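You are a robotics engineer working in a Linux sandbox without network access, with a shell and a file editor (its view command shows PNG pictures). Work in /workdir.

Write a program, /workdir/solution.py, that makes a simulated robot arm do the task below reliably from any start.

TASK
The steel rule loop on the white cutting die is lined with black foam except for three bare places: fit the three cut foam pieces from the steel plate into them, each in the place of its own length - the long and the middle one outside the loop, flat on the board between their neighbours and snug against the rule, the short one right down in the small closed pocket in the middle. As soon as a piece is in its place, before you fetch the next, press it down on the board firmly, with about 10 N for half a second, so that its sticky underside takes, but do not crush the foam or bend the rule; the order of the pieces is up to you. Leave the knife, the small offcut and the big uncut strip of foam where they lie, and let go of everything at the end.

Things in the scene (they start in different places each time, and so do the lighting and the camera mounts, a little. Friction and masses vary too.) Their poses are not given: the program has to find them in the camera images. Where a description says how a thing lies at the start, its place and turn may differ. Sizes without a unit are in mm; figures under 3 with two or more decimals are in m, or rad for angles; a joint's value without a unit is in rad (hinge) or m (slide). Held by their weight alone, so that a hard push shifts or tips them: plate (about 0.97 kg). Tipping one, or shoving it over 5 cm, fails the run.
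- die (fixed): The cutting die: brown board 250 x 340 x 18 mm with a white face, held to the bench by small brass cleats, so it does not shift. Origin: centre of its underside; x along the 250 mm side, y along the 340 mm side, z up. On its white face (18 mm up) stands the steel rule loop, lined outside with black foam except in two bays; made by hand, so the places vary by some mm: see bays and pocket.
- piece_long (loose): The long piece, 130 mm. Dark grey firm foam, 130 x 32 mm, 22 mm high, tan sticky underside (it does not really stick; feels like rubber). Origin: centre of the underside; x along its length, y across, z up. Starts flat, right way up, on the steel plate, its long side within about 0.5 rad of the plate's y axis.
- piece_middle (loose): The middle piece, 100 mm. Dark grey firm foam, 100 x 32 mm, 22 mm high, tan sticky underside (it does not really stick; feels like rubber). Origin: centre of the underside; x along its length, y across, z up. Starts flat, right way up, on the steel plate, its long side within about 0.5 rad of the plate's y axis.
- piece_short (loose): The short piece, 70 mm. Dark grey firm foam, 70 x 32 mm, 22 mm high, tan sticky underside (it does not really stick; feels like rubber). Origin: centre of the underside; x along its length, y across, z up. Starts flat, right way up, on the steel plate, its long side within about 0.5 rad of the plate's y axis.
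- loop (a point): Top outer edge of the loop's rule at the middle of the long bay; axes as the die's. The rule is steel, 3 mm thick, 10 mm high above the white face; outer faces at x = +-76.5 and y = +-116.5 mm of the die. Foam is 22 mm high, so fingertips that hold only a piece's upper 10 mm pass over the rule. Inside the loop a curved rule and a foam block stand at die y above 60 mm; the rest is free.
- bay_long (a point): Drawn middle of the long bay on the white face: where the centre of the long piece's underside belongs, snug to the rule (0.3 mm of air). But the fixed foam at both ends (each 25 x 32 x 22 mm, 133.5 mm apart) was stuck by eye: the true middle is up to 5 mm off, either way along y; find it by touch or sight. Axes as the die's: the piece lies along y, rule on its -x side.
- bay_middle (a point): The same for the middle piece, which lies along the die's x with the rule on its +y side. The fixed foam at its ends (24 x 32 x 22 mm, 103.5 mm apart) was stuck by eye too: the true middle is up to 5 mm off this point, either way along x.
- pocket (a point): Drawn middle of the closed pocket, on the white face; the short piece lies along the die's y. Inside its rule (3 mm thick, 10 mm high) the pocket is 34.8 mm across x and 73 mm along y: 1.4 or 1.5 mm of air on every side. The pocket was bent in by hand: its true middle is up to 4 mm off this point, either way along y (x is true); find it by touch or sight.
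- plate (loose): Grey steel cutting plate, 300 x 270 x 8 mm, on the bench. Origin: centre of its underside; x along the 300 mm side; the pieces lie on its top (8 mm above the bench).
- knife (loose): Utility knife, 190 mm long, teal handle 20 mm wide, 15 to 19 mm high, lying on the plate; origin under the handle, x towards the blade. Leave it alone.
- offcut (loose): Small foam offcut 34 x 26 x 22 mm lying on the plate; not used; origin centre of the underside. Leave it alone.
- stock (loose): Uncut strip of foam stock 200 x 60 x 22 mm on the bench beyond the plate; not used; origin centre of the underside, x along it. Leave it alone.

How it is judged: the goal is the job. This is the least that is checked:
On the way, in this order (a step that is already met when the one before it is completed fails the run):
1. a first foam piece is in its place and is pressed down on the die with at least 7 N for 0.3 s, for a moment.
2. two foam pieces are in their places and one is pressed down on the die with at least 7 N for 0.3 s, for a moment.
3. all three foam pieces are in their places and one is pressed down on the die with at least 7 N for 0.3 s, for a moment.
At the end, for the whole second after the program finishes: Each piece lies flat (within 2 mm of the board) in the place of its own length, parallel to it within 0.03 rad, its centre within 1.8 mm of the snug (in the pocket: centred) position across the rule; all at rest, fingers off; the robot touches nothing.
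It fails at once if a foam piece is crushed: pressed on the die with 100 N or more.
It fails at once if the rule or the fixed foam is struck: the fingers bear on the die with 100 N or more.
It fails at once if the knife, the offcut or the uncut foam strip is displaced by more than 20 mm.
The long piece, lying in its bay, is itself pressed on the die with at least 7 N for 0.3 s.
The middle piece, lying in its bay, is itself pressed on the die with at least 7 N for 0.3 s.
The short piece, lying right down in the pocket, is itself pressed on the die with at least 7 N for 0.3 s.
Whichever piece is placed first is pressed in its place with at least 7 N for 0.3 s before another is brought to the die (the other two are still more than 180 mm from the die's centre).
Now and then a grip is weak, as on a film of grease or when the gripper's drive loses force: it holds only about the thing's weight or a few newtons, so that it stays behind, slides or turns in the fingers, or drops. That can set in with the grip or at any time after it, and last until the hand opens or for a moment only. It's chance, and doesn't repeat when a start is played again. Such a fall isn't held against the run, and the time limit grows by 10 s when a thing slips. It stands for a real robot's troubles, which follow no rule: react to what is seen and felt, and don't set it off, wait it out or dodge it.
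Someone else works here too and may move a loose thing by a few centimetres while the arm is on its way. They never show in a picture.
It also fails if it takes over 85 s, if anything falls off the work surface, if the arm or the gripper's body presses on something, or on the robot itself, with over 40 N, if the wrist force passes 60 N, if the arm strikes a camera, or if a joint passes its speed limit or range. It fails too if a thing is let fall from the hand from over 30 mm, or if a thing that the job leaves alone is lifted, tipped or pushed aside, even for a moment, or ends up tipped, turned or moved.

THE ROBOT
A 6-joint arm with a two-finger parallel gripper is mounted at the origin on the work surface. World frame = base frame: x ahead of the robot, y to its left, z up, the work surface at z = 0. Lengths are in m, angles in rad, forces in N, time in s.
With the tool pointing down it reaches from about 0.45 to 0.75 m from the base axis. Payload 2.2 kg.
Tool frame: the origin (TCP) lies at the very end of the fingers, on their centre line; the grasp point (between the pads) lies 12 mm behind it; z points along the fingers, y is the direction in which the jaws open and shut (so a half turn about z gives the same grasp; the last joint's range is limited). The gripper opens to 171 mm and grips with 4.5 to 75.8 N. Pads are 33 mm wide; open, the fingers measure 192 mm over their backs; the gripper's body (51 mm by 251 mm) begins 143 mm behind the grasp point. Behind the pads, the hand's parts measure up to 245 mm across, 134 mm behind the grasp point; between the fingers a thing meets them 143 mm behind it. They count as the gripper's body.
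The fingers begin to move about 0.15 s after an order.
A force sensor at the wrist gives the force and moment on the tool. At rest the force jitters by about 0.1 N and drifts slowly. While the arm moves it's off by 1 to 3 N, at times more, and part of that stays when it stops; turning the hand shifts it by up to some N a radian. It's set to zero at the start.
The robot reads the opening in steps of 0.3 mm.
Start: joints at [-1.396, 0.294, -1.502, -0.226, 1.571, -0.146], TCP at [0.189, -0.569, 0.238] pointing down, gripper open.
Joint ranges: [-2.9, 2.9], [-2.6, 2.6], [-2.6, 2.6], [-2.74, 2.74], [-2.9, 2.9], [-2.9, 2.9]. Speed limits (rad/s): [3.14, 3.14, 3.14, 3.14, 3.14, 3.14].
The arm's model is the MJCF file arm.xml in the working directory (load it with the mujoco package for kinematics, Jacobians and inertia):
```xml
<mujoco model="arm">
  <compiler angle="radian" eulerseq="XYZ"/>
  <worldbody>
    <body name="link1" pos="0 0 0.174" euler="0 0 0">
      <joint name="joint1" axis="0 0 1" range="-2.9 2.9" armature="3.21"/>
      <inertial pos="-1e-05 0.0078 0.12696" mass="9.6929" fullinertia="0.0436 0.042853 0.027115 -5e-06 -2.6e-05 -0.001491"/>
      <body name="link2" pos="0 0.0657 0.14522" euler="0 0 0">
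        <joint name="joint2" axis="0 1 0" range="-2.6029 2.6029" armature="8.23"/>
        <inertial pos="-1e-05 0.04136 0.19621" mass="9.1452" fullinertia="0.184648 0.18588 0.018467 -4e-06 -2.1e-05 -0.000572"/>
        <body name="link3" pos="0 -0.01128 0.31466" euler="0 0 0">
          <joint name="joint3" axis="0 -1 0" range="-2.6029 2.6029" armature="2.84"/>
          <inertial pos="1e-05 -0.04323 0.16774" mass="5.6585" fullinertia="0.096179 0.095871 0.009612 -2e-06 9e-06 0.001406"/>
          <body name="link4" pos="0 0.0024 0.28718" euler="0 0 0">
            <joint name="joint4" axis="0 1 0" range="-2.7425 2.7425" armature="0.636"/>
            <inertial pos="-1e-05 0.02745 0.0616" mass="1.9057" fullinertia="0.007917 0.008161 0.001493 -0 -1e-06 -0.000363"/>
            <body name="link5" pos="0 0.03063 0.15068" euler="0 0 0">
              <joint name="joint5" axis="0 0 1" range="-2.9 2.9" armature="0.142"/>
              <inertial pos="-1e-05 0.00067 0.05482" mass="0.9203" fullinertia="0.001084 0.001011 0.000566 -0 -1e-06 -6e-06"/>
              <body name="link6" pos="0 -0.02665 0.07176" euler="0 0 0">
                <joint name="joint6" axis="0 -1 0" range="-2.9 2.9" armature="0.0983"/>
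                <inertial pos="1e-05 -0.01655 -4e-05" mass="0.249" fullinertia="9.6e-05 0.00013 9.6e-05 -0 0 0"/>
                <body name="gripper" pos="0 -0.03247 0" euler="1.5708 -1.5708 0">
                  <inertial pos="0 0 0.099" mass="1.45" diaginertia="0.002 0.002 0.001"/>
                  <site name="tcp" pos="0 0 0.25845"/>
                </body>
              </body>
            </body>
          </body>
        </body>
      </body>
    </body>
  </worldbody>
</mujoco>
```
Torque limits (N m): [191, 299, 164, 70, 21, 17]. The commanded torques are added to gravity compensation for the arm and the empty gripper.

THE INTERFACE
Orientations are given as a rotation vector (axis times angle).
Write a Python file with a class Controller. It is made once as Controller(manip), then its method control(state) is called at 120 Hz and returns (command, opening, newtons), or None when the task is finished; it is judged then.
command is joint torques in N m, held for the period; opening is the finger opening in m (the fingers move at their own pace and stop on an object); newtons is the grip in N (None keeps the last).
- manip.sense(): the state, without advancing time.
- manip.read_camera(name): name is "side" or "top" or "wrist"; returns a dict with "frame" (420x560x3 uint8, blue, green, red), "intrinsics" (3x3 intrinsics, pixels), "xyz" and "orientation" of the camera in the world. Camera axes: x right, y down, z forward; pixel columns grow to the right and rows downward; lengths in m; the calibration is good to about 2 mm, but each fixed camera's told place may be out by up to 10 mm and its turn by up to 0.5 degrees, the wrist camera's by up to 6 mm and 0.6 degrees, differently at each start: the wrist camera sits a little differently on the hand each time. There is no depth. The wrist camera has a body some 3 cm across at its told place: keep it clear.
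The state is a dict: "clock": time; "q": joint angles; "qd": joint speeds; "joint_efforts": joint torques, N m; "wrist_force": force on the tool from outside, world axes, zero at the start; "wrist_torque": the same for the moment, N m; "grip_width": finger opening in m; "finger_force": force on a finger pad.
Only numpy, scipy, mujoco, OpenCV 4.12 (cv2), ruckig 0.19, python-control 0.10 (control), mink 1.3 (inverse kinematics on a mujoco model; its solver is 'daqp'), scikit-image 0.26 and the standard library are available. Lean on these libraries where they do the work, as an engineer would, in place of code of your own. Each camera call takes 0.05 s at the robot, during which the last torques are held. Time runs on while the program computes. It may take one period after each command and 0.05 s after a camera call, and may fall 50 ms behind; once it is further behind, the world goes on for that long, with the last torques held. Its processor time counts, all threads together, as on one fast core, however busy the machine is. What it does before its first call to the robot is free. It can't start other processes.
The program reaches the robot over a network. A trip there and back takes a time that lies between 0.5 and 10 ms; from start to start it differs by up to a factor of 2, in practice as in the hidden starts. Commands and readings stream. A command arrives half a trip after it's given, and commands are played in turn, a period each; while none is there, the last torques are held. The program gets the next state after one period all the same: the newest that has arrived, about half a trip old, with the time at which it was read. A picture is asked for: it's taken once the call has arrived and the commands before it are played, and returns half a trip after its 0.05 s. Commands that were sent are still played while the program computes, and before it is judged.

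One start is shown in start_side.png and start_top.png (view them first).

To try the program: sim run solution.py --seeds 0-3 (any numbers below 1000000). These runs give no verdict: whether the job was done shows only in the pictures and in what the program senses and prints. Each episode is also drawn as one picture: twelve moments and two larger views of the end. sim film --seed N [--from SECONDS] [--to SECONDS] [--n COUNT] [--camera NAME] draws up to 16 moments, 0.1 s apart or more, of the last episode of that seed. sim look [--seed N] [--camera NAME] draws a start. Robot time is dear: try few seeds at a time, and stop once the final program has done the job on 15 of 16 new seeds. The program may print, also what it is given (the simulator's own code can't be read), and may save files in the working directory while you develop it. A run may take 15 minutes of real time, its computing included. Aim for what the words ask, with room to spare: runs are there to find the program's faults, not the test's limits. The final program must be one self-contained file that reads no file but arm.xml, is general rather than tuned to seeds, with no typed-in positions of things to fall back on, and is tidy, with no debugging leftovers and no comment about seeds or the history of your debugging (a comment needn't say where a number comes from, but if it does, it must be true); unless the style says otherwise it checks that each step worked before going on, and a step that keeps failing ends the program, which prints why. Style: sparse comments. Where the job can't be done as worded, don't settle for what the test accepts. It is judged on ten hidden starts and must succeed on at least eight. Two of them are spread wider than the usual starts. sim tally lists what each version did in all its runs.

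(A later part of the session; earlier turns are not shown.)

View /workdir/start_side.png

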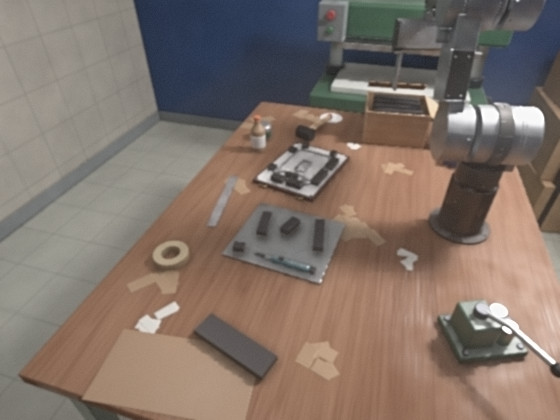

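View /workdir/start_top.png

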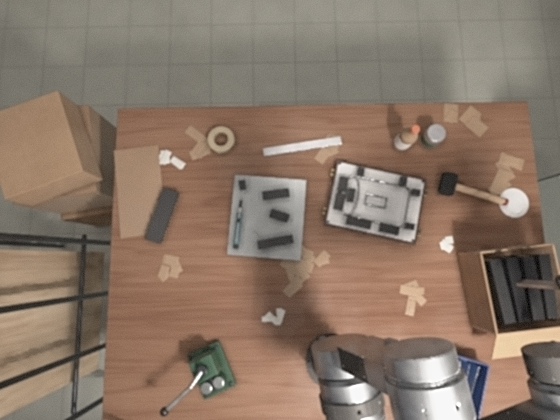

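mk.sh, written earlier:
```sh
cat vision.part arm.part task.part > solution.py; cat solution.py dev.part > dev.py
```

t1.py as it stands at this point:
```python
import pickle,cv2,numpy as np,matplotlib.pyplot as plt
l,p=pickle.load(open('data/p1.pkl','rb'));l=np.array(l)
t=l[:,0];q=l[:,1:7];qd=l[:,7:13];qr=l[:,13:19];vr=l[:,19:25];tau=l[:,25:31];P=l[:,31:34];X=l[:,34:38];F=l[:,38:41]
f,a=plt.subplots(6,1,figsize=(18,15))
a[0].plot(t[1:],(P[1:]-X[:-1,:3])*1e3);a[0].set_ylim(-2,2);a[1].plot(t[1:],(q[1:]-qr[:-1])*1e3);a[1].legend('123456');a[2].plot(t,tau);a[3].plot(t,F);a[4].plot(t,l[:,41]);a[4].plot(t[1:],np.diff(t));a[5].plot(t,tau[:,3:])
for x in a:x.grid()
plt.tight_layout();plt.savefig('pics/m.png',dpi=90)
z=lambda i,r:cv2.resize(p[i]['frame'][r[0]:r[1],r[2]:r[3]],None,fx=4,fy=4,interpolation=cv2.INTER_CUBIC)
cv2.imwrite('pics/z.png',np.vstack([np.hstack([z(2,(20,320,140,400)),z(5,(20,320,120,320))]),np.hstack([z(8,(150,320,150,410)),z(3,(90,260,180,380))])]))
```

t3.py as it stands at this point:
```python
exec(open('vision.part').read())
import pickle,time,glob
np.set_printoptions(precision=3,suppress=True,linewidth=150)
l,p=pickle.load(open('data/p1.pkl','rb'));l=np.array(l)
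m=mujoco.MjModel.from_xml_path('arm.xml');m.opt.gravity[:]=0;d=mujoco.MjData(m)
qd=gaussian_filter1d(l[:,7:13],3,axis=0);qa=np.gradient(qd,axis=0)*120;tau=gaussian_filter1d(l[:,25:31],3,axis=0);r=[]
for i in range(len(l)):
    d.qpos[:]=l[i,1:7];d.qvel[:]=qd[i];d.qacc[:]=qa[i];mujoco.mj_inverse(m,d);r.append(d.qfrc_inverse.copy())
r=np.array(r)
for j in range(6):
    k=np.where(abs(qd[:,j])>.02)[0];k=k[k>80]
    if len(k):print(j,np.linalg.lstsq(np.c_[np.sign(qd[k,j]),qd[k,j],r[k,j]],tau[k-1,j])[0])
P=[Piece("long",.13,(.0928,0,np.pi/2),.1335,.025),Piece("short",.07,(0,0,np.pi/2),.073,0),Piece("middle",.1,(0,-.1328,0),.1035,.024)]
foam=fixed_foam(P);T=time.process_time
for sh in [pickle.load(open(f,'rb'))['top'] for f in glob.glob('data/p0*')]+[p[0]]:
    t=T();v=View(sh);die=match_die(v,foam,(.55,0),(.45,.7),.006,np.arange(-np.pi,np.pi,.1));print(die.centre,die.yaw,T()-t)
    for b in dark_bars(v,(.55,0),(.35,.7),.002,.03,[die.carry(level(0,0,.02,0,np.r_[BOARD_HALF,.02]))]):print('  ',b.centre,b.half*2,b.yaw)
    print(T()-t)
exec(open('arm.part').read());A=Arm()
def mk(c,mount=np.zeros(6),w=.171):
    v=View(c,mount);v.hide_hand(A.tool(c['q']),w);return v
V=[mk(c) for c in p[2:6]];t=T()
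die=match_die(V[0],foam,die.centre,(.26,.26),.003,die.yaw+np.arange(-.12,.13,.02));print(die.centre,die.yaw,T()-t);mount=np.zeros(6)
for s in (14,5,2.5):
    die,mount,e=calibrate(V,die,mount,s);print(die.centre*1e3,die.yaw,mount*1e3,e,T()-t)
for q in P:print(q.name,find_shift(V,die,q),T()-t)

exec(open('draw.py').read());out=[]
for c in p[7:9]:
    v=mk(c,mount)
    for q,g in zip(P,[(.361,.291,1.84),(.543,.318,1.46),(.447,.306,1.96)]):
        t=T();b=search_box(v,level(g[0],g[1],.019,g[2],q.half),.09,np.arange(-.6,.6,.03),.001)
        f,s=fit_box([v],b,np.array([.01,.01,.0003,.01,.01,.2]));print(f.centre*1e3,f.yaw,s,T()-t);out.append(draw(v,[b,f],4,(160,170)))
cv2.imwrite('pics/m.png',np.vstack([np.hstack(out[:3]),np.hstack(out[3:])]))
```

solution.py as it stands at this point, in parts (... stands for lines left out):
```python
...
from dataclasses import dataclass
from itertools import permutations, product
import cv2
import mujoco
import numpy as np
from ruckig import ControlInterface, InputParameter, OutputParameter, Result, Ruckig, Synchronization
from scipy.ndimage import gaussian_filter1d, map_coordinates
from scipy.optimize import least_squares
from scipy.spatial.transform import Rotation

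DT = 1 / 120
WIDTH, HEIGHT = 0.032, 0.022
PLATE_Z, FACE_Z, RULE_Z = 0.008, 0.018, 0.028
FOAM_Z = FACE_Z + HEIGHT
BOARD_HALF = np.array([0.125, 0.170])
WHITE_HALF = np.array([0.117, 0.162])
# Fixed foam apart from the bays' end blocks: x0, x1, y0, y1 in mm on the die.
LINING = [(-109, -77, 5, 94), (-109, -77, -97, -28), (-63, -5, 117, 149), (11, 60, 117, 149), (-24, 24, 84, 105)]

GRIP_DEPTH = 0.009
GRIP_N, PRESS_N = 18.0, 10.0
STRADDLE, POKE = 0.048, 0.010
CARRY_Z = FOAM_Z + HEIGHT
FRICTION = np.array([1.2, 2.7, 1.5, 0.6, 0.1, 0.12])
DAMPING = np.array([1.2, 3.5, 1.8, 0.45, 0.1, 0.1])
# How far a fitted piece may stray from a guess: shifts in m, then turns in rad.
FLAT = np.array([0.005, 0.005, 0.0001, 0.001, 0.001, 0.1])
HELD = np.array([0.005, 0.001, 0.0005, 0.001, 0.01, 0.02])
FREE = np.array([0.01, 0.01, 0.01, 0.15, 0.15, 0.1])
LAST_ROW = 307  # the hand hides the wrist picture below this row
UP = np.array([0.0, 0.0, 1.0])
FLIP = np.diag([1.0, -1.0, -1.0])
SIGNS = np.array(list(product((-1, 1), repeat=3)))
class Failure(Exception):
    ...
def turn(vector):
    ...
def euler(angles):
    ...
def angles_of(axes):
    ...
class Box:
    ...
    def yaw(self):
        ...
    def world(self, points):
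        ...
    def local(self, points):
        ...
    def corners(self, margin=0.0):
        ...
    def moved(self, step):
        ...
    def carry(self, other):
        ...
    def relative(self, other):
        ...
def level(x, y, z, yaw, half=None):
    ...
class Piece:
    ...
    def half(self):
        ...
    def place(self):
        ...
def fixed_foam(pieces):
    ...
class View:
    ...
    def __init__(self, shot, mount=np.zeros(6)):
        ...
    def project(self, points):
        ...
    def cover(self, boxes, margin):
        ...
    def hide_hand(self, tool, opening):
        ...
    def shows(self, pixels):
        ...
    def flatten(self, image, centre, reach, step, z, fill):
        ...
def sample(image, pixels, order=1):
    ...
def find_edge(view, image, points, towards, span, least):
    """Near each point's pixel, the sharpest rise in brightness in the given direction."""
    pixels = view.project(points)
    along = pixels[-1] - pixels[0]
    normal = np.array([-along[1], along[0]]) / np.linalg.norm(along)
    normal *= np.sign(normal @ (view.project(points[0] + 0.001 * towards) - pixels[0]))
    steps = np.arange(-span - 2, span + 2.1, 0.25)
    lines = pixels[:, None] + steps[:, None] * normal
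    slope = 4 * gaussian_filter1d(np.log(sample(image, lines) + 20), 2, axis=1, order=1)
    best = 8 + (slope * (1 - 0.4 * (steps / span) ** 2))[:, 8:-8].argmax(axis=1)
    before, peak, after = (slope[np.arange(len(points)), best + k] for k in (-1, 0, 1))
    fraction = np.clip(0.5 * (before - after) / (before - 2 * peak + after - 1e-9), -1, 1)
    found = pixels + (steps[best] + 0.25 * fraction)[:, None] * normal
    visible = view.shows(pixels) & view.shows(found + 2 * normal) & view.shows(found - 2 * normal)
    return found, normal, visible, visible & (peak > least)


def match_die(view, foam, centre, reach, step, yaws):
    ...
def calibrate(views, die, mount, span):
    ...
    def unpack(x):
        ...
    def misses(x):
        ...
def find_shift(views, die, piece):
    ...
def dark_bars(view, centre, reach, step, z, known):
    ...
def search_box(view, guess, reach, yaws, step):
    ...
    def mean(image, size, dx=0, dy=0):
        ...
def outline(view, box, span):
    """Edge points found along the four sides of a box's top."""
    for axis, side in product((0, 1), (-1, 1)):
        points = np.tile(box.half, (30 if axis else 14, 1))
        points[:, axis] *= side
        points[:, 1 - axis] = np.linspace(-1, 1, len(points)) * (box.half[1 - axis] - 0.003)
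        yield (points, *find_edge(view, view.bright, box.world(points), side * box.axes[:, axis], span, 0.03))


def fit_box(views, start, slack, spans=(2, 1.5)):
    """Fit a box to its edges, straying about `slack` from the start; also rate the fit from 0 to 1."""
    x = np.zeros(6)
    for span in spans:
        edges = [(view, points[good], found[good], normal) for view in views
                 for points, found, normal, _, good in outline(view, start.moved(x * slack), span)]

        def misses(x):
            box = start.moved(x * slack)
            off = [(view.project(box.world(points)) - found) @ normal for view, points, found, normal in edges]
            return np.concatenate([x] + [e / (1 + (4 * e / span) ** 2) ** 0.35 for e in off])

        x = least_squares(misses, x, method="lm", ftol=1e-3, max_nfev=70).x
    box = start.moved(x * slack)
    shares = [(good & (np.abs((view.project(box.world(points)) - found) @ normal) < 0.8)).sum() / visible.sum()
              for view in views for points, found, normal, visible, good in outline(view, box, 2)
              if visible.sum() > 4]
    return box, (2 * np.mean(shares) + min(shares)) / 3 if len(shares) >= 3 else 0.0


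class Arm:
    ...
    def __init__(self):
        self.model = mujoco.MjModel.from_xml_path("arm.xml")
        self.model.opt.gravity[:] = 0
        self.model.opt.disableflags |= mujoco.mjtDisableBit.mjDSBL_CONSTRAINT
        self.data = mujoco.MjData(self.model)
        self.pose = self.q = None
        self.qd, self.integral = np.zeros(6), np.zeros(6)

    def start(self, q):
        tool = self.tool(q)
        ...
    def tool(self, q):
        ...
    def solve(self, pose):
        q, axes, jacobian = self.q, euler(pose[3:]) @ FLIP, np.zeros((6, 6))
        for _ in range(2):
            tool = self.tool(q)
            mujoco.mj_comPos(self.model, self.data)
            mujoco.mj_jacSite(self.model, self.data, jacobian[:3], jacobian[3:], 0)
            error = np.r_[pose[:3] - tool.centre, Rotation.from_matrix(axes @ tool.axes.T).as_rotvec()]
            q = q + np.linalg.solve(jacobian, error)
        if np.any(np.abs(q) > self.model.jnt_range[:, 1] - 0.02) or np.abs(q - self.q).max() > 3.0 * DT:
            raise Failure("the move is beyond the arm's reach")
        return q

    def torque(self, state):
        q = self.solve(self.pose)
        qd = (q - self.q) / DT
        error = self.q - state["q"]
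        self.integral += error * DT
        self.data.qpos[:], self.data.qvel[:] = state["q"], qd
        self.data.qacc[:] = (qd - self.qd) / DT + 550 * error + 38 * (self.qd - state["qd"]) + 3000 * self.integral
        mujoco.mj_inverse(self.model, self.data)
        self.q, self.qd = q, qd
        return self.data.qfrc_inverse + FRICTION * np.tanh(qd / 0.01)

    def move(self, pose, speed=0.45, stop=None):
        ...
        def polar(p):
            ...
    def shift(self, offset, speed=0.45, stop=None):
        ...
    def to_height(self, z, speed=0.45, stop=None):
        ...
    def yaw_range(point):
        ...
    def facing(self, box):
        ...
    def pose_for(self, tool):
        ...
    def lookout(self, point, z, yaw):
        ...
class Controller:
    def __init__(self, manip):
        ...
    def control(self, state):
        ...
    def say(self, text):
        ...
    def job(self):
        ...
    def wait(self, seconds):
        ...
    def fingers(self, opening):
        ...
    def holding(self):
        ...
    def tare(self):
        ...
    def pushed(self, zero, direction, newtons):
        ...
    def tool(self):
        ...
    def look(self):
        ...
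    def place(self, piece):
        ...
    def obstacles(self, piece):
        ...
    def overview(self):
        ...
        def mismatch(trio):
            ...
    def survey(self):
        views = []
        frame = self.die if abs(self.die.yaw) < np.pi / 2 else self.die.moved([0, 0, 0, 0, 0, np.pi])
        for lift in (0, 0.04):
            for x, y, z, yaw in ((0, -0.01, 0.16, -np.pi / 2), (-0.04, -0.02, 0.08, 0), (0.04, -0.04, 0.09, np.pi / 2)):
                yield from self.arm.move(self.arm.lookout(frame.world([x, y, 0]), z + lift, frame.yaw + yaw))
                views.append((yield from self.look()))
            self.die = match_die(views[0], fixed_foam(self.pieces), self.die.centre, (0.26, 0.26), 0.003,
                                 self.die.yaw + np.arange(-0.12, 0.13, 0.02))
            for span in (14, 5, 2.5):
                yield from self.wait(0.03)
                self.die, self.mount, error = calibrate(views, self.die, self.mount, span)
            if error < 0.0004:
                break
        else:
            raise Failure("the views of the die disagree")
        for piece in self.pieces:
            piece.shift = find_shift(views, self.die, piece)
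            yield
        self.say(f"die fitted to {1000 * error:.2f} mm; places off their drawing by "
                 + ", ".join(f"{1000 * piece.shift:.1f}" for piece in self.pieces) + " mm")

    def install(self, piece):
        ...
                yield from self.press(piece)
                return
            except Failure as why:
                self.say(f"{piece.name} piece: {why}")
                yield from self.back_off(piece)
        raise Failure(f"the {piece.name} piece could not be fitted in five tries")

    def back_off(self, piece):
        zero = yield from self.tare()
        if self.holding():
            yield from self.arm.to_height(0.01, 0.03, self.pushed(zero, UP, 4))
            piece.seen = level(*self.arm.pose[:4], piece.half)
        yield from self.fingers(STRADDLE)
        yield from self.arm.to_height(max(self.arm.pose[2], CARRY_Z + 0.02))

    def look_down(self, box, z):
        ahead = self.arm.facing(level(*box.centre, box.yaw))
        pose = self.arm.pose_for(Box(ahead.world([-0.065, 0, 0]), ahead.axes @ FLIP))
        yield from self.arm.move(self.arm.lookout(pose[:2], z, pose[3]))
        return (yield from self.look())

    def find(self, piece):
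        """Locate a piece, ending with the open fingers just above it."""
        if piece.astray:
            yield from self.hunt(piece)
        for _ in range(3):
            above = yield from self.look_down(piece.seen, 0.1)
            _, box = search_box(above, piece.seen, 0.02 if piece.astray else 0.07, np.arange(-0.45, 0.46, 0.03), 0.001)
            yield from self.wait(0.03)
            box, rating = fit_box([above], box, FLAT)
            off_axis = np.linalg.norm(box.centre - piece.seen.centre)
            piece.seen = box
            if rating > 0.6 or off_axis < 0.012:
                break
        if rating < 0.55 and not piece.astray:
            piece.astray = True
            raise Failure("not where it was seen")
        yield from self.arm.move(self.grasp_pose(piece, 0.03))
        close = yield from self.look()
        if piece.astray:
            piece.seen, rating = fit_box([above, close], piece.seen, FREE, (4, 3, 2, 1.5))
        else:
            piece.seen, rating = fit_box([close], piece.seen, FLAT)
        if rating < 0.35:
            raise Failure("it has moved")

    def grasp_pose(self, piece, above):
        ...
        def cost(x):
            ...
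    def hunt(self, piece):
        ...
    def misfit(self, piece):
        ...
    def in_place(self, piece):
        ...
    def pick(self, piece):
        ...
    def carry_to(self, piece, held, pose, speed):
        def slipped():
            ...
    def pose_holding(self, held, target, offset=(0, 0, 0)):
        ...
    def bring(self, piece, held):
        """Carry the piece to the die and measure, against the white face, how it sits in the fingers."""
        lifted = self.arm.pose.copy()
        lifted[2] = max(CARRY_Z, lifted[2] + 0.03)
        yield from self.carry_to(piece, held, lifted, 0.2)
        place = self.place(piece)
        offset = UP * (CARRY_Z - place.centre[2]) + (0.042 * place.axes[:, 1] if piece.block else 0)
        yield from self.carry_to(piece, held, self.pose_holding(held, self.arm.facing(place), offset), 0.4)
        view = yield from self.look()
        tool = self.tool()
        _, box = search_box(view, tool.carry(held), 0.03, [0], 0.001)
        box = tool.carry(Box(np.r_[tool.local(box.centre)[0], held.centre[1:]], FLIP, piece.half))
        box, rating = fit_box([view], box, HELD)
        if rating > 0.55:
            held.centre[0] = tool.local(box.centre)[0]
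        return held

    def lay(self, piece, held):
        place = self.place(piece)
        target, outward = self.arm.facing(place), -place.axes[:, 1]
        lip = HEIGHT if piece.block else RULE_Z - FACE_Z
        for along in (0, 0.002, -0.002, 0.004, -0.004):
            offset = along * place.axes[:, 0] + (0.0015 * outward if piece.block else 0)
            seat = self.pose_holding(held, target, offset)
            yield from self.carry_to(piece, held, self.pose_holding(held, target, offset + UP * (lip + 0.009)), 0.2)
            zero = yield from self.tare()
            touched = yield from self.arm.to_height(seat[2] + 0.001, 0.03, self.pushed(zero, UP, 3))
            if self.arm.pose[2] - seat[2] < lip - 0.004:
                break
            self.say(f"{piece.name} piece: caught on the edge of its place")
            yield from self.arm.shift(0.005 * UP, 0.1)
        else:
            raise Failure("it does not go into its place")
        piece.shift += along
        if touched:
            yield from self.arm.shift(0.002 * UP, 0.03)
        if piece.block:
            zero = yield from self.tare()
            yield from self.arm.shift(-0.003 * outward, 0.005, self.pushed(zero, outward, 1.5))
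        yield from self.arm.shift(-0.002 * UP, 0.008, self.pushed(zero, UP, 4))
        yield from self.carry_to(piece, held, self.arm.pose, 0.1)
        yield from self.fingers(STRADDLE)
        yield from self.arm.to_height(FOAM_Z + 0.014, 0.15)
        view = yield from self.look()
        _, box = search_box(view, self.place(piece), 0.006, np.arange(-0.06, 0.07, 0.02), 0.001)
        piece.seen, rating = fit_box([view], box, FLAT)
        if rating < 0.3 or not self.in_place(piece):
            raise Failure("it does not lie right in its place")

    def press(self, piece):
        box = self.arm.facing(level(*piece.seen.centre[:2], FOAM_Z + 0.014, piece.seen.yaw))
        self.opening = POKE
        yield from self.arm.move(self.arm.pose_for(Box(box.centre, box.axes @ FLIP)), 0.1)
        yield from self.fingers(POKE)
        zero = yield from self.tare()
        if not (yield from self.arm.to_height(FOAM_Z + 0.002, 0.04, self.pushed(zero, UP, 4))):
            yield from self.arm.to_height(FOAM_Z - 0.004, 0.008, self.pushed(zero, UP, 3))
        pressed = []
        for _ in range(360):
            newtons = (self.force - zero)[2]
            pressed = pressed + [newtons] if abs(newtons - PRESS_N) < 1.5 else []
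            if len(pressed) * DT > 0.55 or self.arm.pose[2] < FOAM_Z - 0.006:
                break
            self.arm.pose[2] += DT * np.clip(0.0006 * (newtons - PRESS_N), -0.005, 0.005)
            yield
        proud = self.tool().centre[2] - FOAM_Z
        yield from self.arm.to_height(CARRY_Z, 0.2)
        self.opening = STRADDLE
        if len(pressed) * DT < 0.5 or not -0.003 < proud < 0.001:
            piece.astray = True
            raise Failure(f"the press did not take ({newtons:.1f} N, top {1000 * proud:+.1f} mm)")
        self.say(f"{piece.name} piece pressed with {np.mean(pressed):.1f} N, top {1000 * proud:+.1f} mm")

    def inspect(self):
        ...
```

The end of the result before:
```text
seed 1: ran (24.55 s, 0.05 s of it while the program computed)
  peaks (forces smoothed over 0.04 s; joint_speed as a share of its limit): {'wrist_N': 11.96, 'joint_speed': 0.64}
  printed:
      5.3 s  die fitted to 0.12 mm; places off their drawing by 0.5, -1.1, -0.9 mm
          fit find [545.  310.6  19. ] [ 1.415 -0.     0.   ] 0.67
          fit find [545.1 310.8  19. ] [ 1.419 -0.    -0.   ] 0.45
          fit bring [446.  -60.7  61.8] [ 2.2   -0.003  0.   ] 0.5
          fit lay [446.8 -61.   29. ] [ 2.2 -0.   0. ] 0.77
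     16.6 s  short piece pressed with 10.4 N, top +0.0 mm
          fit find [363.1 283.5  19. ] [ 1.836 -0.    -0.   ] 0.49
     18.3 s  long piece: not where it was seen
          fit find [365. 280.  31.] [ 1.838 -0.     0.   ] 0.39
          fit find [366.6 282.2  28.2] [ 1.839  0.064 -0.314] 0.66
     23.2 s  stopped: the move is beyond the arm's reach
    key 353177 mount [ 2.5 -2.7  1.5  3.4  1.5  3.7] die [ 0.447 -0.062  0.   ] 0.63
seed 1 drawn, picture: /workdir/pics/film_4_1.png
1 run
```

```bash
cd /workdir; cat > lib.py <<'E'
from solution import *
import pickle,sys,glob,time
np.set_printoptions(precision=3,suppress=True,linewidth=150)
exec(open('draw.py').read())
def load(k):
    D=pickle.load(open(k if '/' in k else f'data/r_{k}.pkl','rb'));V=[]
    for sh,c,cl in D['views']:
        v=View(sh);v.camera=Box(*c);v.clear=cl;v.frame=sh['frame'];V.append(v)
    D['V']=V;return D
def sheet(out,n,f='pics/m.png'):
    out=out+[out[0]*0]*(-len(out)%n);cv2.imwrite(f,np.vstack([np.hstack(out[i:i+n]) for i in range(0,len(out),n)]))
E
cat > show.py <<'E'
from lib import *
D=load(sys.argv[1]);sheet([draw(D['V'][n[-1]],[Box(*a),Box(*b)],4,(110,200)) for w,n,a,b,r in D['rec'][int(sys.argv[2]):][:8]],4)
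E
cat > plot.py <<'E'
from lib import *
import matplotlib.pyplot as plt
l=load(sys.argv[1])['log'];l=l[(l[:,0]>float(sys.argv[2]))&(l[:,0]<float(sys.argv[3]))];t=l[:,0]
f,a=plt.subplots(4,1,figsize=(18,11));a[0].plot(t,l[:,[3,6]]*1e3);a[0].set_ylim(10,80);a[1].plot(t[1:],(l[1:,1:4]-l[:-1,4:7])*1e3);a[2].plot(t,l[:,10:13]);a[3].plot(t,l[:,13]*1e3,t,l[:,14])
for x in a:x.grid()
plt.tight_layout();plt.savefig('pics/z.png',dpi=85)
E
python show.py 353177 0; python plot.py 353177 7 18
```

View /workdir/pics/m.png

View /workdir/pics/z.png

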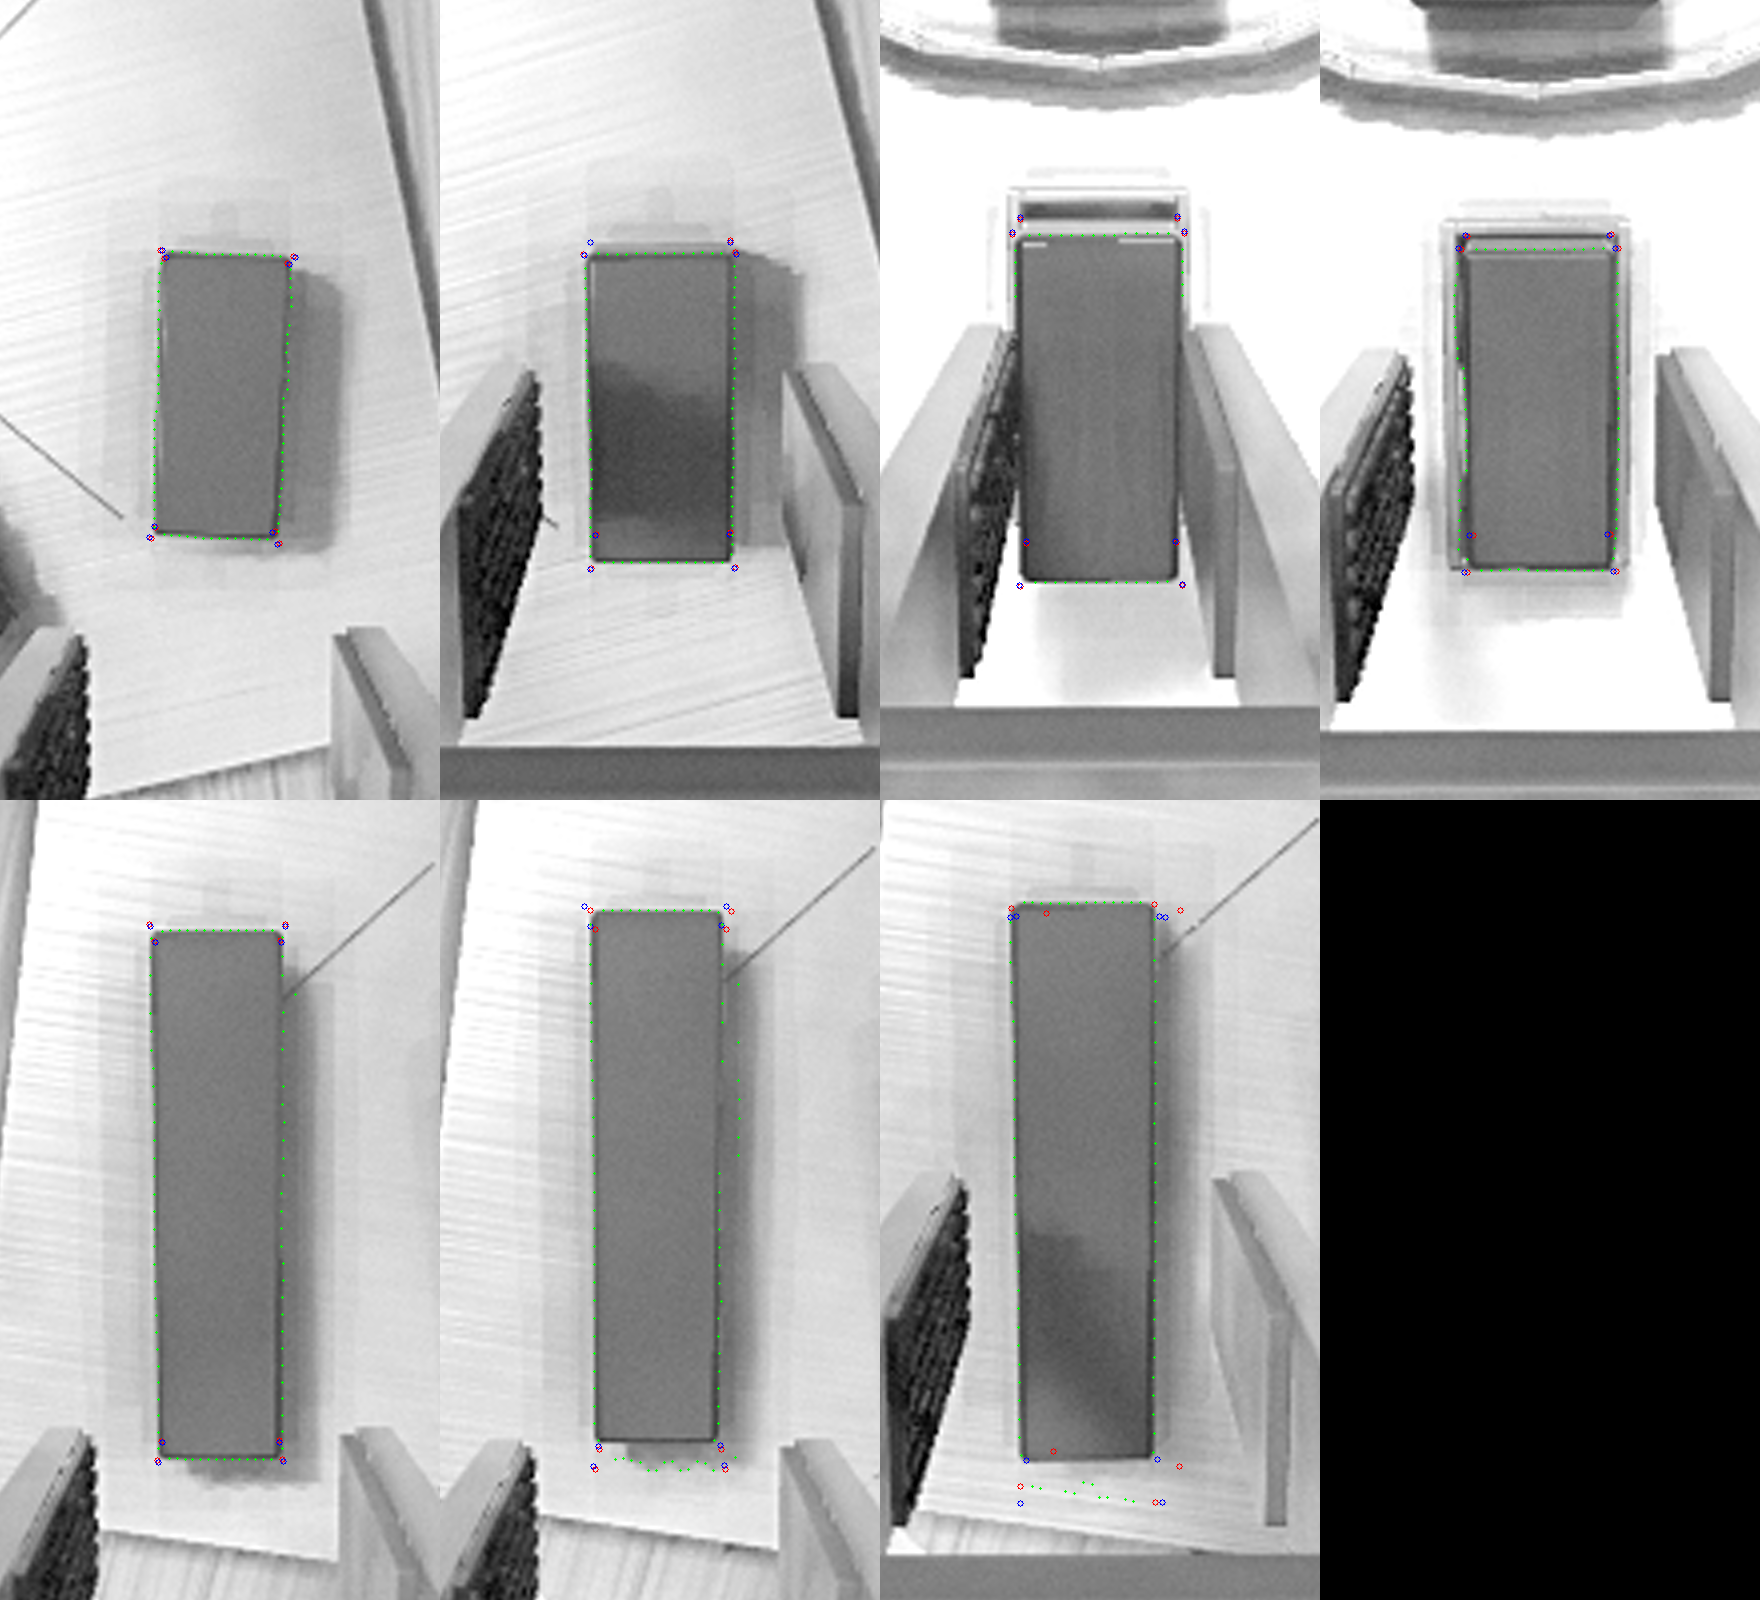

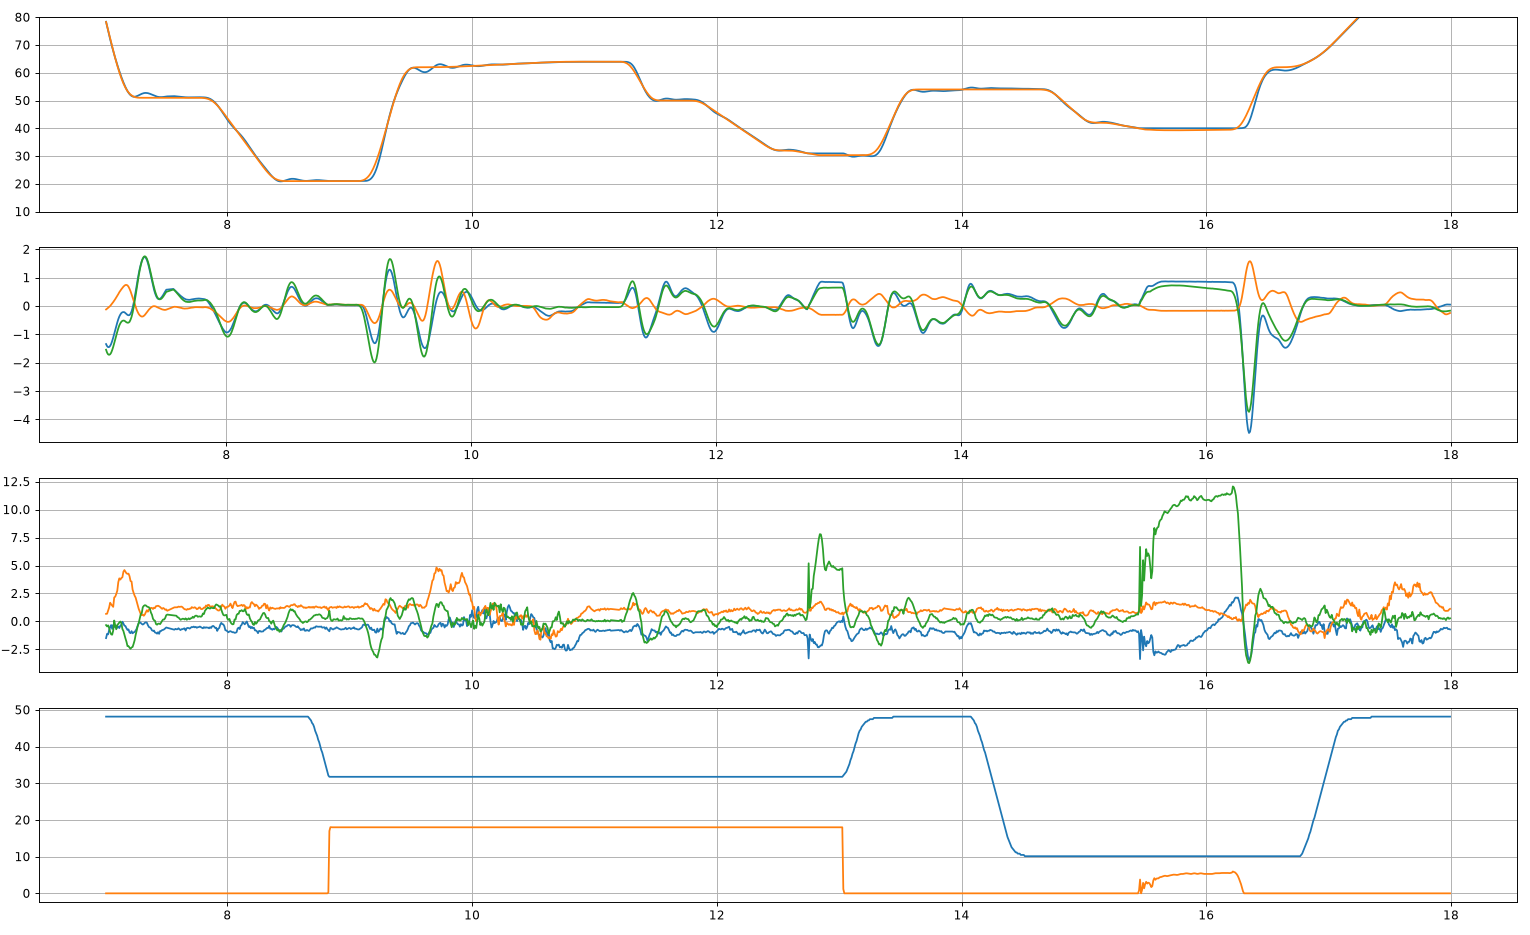

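```bash
cd /workdir; cat > t4.py <<'E'
from lib import *
import matplotlib.pyplot as plt
l,p=pickle.load(open('data/p1.pkl','rb'));l=np.array(l);A=Arm();m,d=A.model,A.data
t=np.arange(0.06,20,DT);I=lambda a:np.array([np.interp(t,l[:,0],x) for x in a.T]).T
q,qd,tau,eff=I(l[:,1:7]),I(l[:,7:13]),I(l[:,25:31]),I(l[:,43:49])
g=lambda a:gaussian_filter1d(a,1.5,axis=0)
qa=np.gradient(np.gradient(g(q),axis=0),axis=0)/DT**2;r=[]
for i in range(len(t)):
    d.qpos[:]=q[i];d.qvel[:]=qd[i];d.qacc[:]=qa[i];mujoco.mj_inverse(m,d);r.append(d.qfrc_inverse.copy())
r=np.array(r)
for j in (0,1,2,3,5):
    k=(abs(qd[:,j])>.03)&(t>1);o=[];o2=[]
    for lag in np.arange(0,.05,.001):
        y=np.interp(t-lag,t,g(tau)[:,j]);x,res=np.linalg.lstsq(np.c_[np.sign(qd[k,j]),qd[k,j],r[k,j]],y[k])[:2];o.append((np.sqrt(res[0]/k.sum()),lag,x))
        o2.append((np.std((np.interp(t-lag,t,np.gradient(q[:,j])/DT)-qd[:,j])[k]),lag))
    print(j,min(o,key=lambda a:a[0]),min(o2))
f,a=plt.subplots(3,2,figsize=(18,10))
for c,(u,v) in enumerate([(0,.8),(8,9)]):
  k=(t>u)&(t<v)
  for j in (1,2,3):a[j-1,c].plot(t[k],tau[k,j],t[k],r[k,j]);a[j-1,c].grid()
plt.savefig('pics/z.png',dpi=80)
D=load('353177')
for w,n,a,b,r in D['rec'][:5]:
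    v=D['V'][n[-1]];b=Box(*b)
    print(w,np.array([np.median(((f-v.project(b.world(P)))@nn)[gd]) for P,f,nn,vis,gd in outline(v,b,2.5)]),b.local(v.camera.centre))
E
python t4.py
```

View /workdir/pics/z.png

```text
0 (np.float64(0.17104460094002547), np.float64(0.005), array([1.631, 1.146, 0.971])) (np.float64(0.003426965165188307), np.float64(0.0))
1 (np.float64(0.6279816020115591), np.float64(0.006), array([3.775, 2.671, 0.953])) (np.float64(0.006493676573258226), np.float64(0.0))
2 (np.float64(0.25711574287122363), np.float64(0.006), array([2.098, 1.622, 0.952])) (np.float64(0.0047476120181298015), np.float64(0.0))
3 (np.float64(0.059923549233536495), np.float64(0.002), array([0.86 , 0.335, 1.002])) (np.float64(0.004728904146133133), np.float64(0.0))
5 (np.float64(0.00350265282780406), np.float64(0.004), array([0.164, 0.106, 1.032])) (np.float64(0.007636881620041749), np.float64(0.0))
find [-0.895 -0.108 -0.222 -0.202] [0.01  0.002 0.318]
find [-1.378 -0.08  -0.61  -0.276] [ 0.067 -0.002  0.27 ]
bring [-0.951 -0.131 -0.549 -0.367] [ 0.068 -0.001  0.239]
lay [-0.382 -0.249 -0.022  1.029] [ 0.068 -0.     0.262]
find [-0.078 -1.587 -0.203 -0.244] [ 0.01  -0.001  0.318]
```

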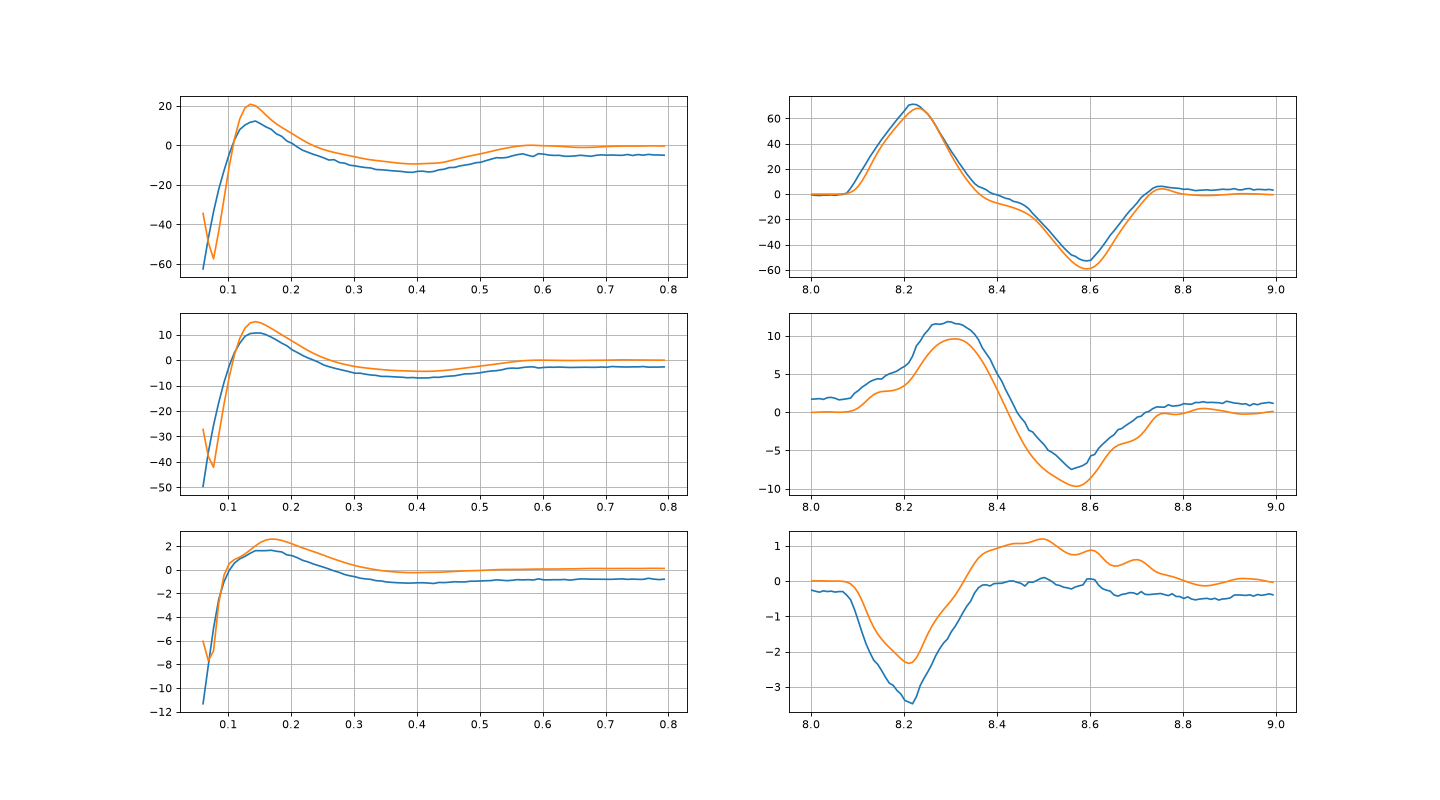

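```bash
cd /workdir; cat > ed.py <<'E'
def ed(f,*pairs):
    s=open(f).read()
    for a,b in zip(pairs[::2],pairs[1::2]):
        assert s.count(a)==1,(s.count(a),a)
        s=s.replace(a,b)
    open(f,'w').write(s)
def between(f,a,b,new):
    s=open(f).read();i=s.index(a);j=s.index(b,i) if b else len(s)
    open(f,'w').write(s[:i]+new+s[j:])
E
python - <<'E'
from ed import *
ed('vision.part',
'points = np.tile(box.half, (30','points = np.tile(box.half - BEVEL, (30',
'PLATE_Z, FACE_Z','BEVEL = np.array([0.0002, 0.0002, 0.0015])  # rounded foam edges show this far inside the true corner\nPLATE_Z, FACE_Z',
'CARRY_Z = FOAM_Z + HEIGHT','CARRY_Z = FOAM_Z + HEIGHT + 0.002\nSKEW = 0.15  # edges that slant across the pixel grid are measured more finely',
'''    slope = 4 * gaussian_filter1d(np.log(sample(image, lines) + 20), 2, axis=1, order=1)
''','''    profile = sample(image, lines)
    slope = 4 * gaussian_filter1d(profile, 2, axis=1, order=1) / (profile.mean(axis=1, keepdims=True) + 20)
''','@ normal) < 0.8))','@ normal) < 1.2))',
'[1.2, 2.7, 1.5, 0.6, 0.1, 0.12]','[1.3, 3.0, 1.7, 0.7, 0.1, 0.13]','[1.2, 3.5, 1.8, 0.45, 0.1, 0.1]','[1.1, 2.7, 1.6, 0.35, 0.1, 0.1]')
ed('arm.part',
'''np.zeros(6), np.zeros(6)
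''','''np.zeros(6), np.zeros(6)
        self.jacobian = np.zeros((6, 6))
        self.push = None  # extra downward force while in contact, when the integrator rests
''',
'q, axes, jacobian = self.q, euler(pose[3:]) @ FLIP, np.zeros((6, 6))','q, axes, jacobian = self.q, euler(pose[3:]) @ FLIP, self.jacobian',
'''        self.integral += error * DT
''','''        if self.push is None:
            self.integral += error * DT
''',
'return self.data.qfrc_inverse + FRICTION * np.tanh(qd / 0.01)','drag = FRICTION * np.tanh(qd / 0.01) + DAMPING * qd\n        return self.data.qfrc_inverse + drag - (self.push or 0) * self.jacobian[2]')
ed('task.part','frame.yaw + yaw))','frame.yaw + yaw + SKEW))','level(*box.centre, box.yaw))','level(*box.centre, box.yaw + SKEW))',
'''            piece.seen, rating = fit_box([close], piece.seen, FLAT)
''','''            box, rating = fit_box([close], piece.seen, FLAT)
            if np.linalg.norm(box.centre - piece.seen.centre) > 0.001:
                piece.seen = box
''',
'if rating > 0.55:\n','if rating > 0.55 and abs(tool.local(box.centre)[0] - held.centre[0]) > 0.001:\n',
'UP * (CARRY_Z - place.centre[2])','UP * (CARRY_Z - held.centre[2] - place.centre[2])',
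'''        yield from self.arm.shift(-0.002 * UP, 0.008, self.pushed(zero, UP, 4))
''','''        self.arm.push = 0
        yield from self.arm.shift(-0.002 * UP, 0.006, self.pushed(zero, UP, 3))
''','''        yield from self.arm.to_height(FOAM_Z + 0.014, 0.15)''','''        self.arm.push = None
        yield from self.arm.to_height(FOAM_Z + 0.014, 0.15)''',
'        pressed = []\n','        pressed, self.arm.push = [], 0\n',' or self.arm.pose[2] < FOAM_Z - 0.006:',' or self.tool().centre[2] < FOAM_Z - 0.005:',
'self.arm.pose[2] += DT * np.clip(0.0006 * (newtons - PRESS_N), -0.005, 0.005)','self.arm.push = min(self.arm.push + 12 * DT * (PRESS_N - newtons), 25)',
'        yield from self.arm.to_height(CARRY_Z, 0.2)','        self.arm.push = None\n        yield from self.arm.to_height(CARRY_Z, 0.2)',
'''    def back_off(self, piece):
''','''    def back_off(self, piece):
        self.arm.push = None
''')
ed('dev.part',"st['finger_force']])","st['finger_force'],st['q'],st['qd'],s.arm.q,r[0] if r else np.zeros(6),st['joint_efforts']])")
E
sh mk.sh; sim run dev.py --seeds 2
```

```text
seed 2: ran (63.64 s)
  peaks (forces smoothed over 0.04 s; joint_speed as a share of its limit): {'wrist_N': 10.98, 'joint_speed': 0.6}
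  printed:
      5.1 s  die fitted to 0.13 mm; places off their drawing by -2.7, 1.4, -4.1 mm
          fit find [485.9 204.6  19. ] [ 1.174 -0.     0.   ] 0.74
          fit find [486. 205.  19.] [1.175 0.    0.   ] 0.93
          fit bring [ 533.  -153.6   62. ] [ 0.998 -0.002 -0.   ] 1.0
          fit lay [ 533.2 -154.1   29. ] [ 1.003  0.    -0.   ] 0.53
     16.6 s  short piece pressed with 9.4 N, top +0.0 mm
          fit find [579.9 188.8  19. ] [ 1.397  0.    -0.   ] 1.0
          fit find [579.9 189.   19. ] [ 1.395 -0.     0.   ] 0.86
          fit bring [ 577.5 -178.    62. ] [ 0.996  0.    -0.   ] 0.89
          fit lay [ 614.8 -197.7   29. ] [ 1. -0.  0.] 0.57
     26.5 s  long piece: it does not lie right in its place
          fit find [ 612.9 -197.7   48. ] [ 1. -0. -0.] 0.48
          fit find [ 612.2 -199.3   46.1] [ 1.013 -0.183  0.01 ] 0.54
     32.5 s  long piece: the fingers closed to 3 mm
          fit find [ 614.7 -197.8   31. ] [ 0.997 -0.    -0.   ] 0.53
          fit find [ 615.2 -197.7   29.1] [ 0.997 -0.003 -0.047] 0.54
          fit bring [ 575.5 -181.5   61.8] [ 0.995  0.    -0.   ] 0.87
          fit lay [ 615.2 -197.6   29. ] [ 0.999 -0.    -0.   ] 0.6
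     43.8 s  long piece: it does not lie right in its place
          fit find [ 614.8 -197.8   31. ] [ 0.998  0.    -0.   ] 0.57
          fit find [ 615.1 -197.8   30.1] [ 0.998  0.008 -0.018] 0.57
          fit bring [ 575.3 -181.9   61.9] [ 0.995  0.001 -0.   ] 0.87
          fit lay [ 614.7 -197.4   29. ] [0.998 0.    0.   ] 1.0
     54.5 s  long piece: it does not lie right in its place
          fit find [ 623.2 -181.5   48. ] [ 0.991  0.    -0.   ] 0.46
          fit find [ 623.8 -180.5   48. ] [ 0.993  0.    -0.   ] 0.46
          fit find [ 626.5 -178.1   43. ] [ 0.98   0.209 -0.052] 0.52
     61.3 s  long piece: the fingers closed to 3 mm
     62.3 s  stopped: the long piece could not be fitted in five tries
    key 354502 mount [-1.2 -4.8 -0.9  0.1 -5.3 -5.8] die [ 0.534 -0.152  0.   ] -0.57
seed 2 drawn, picture: /workdir/pics/film_5_2.png
1 run
```

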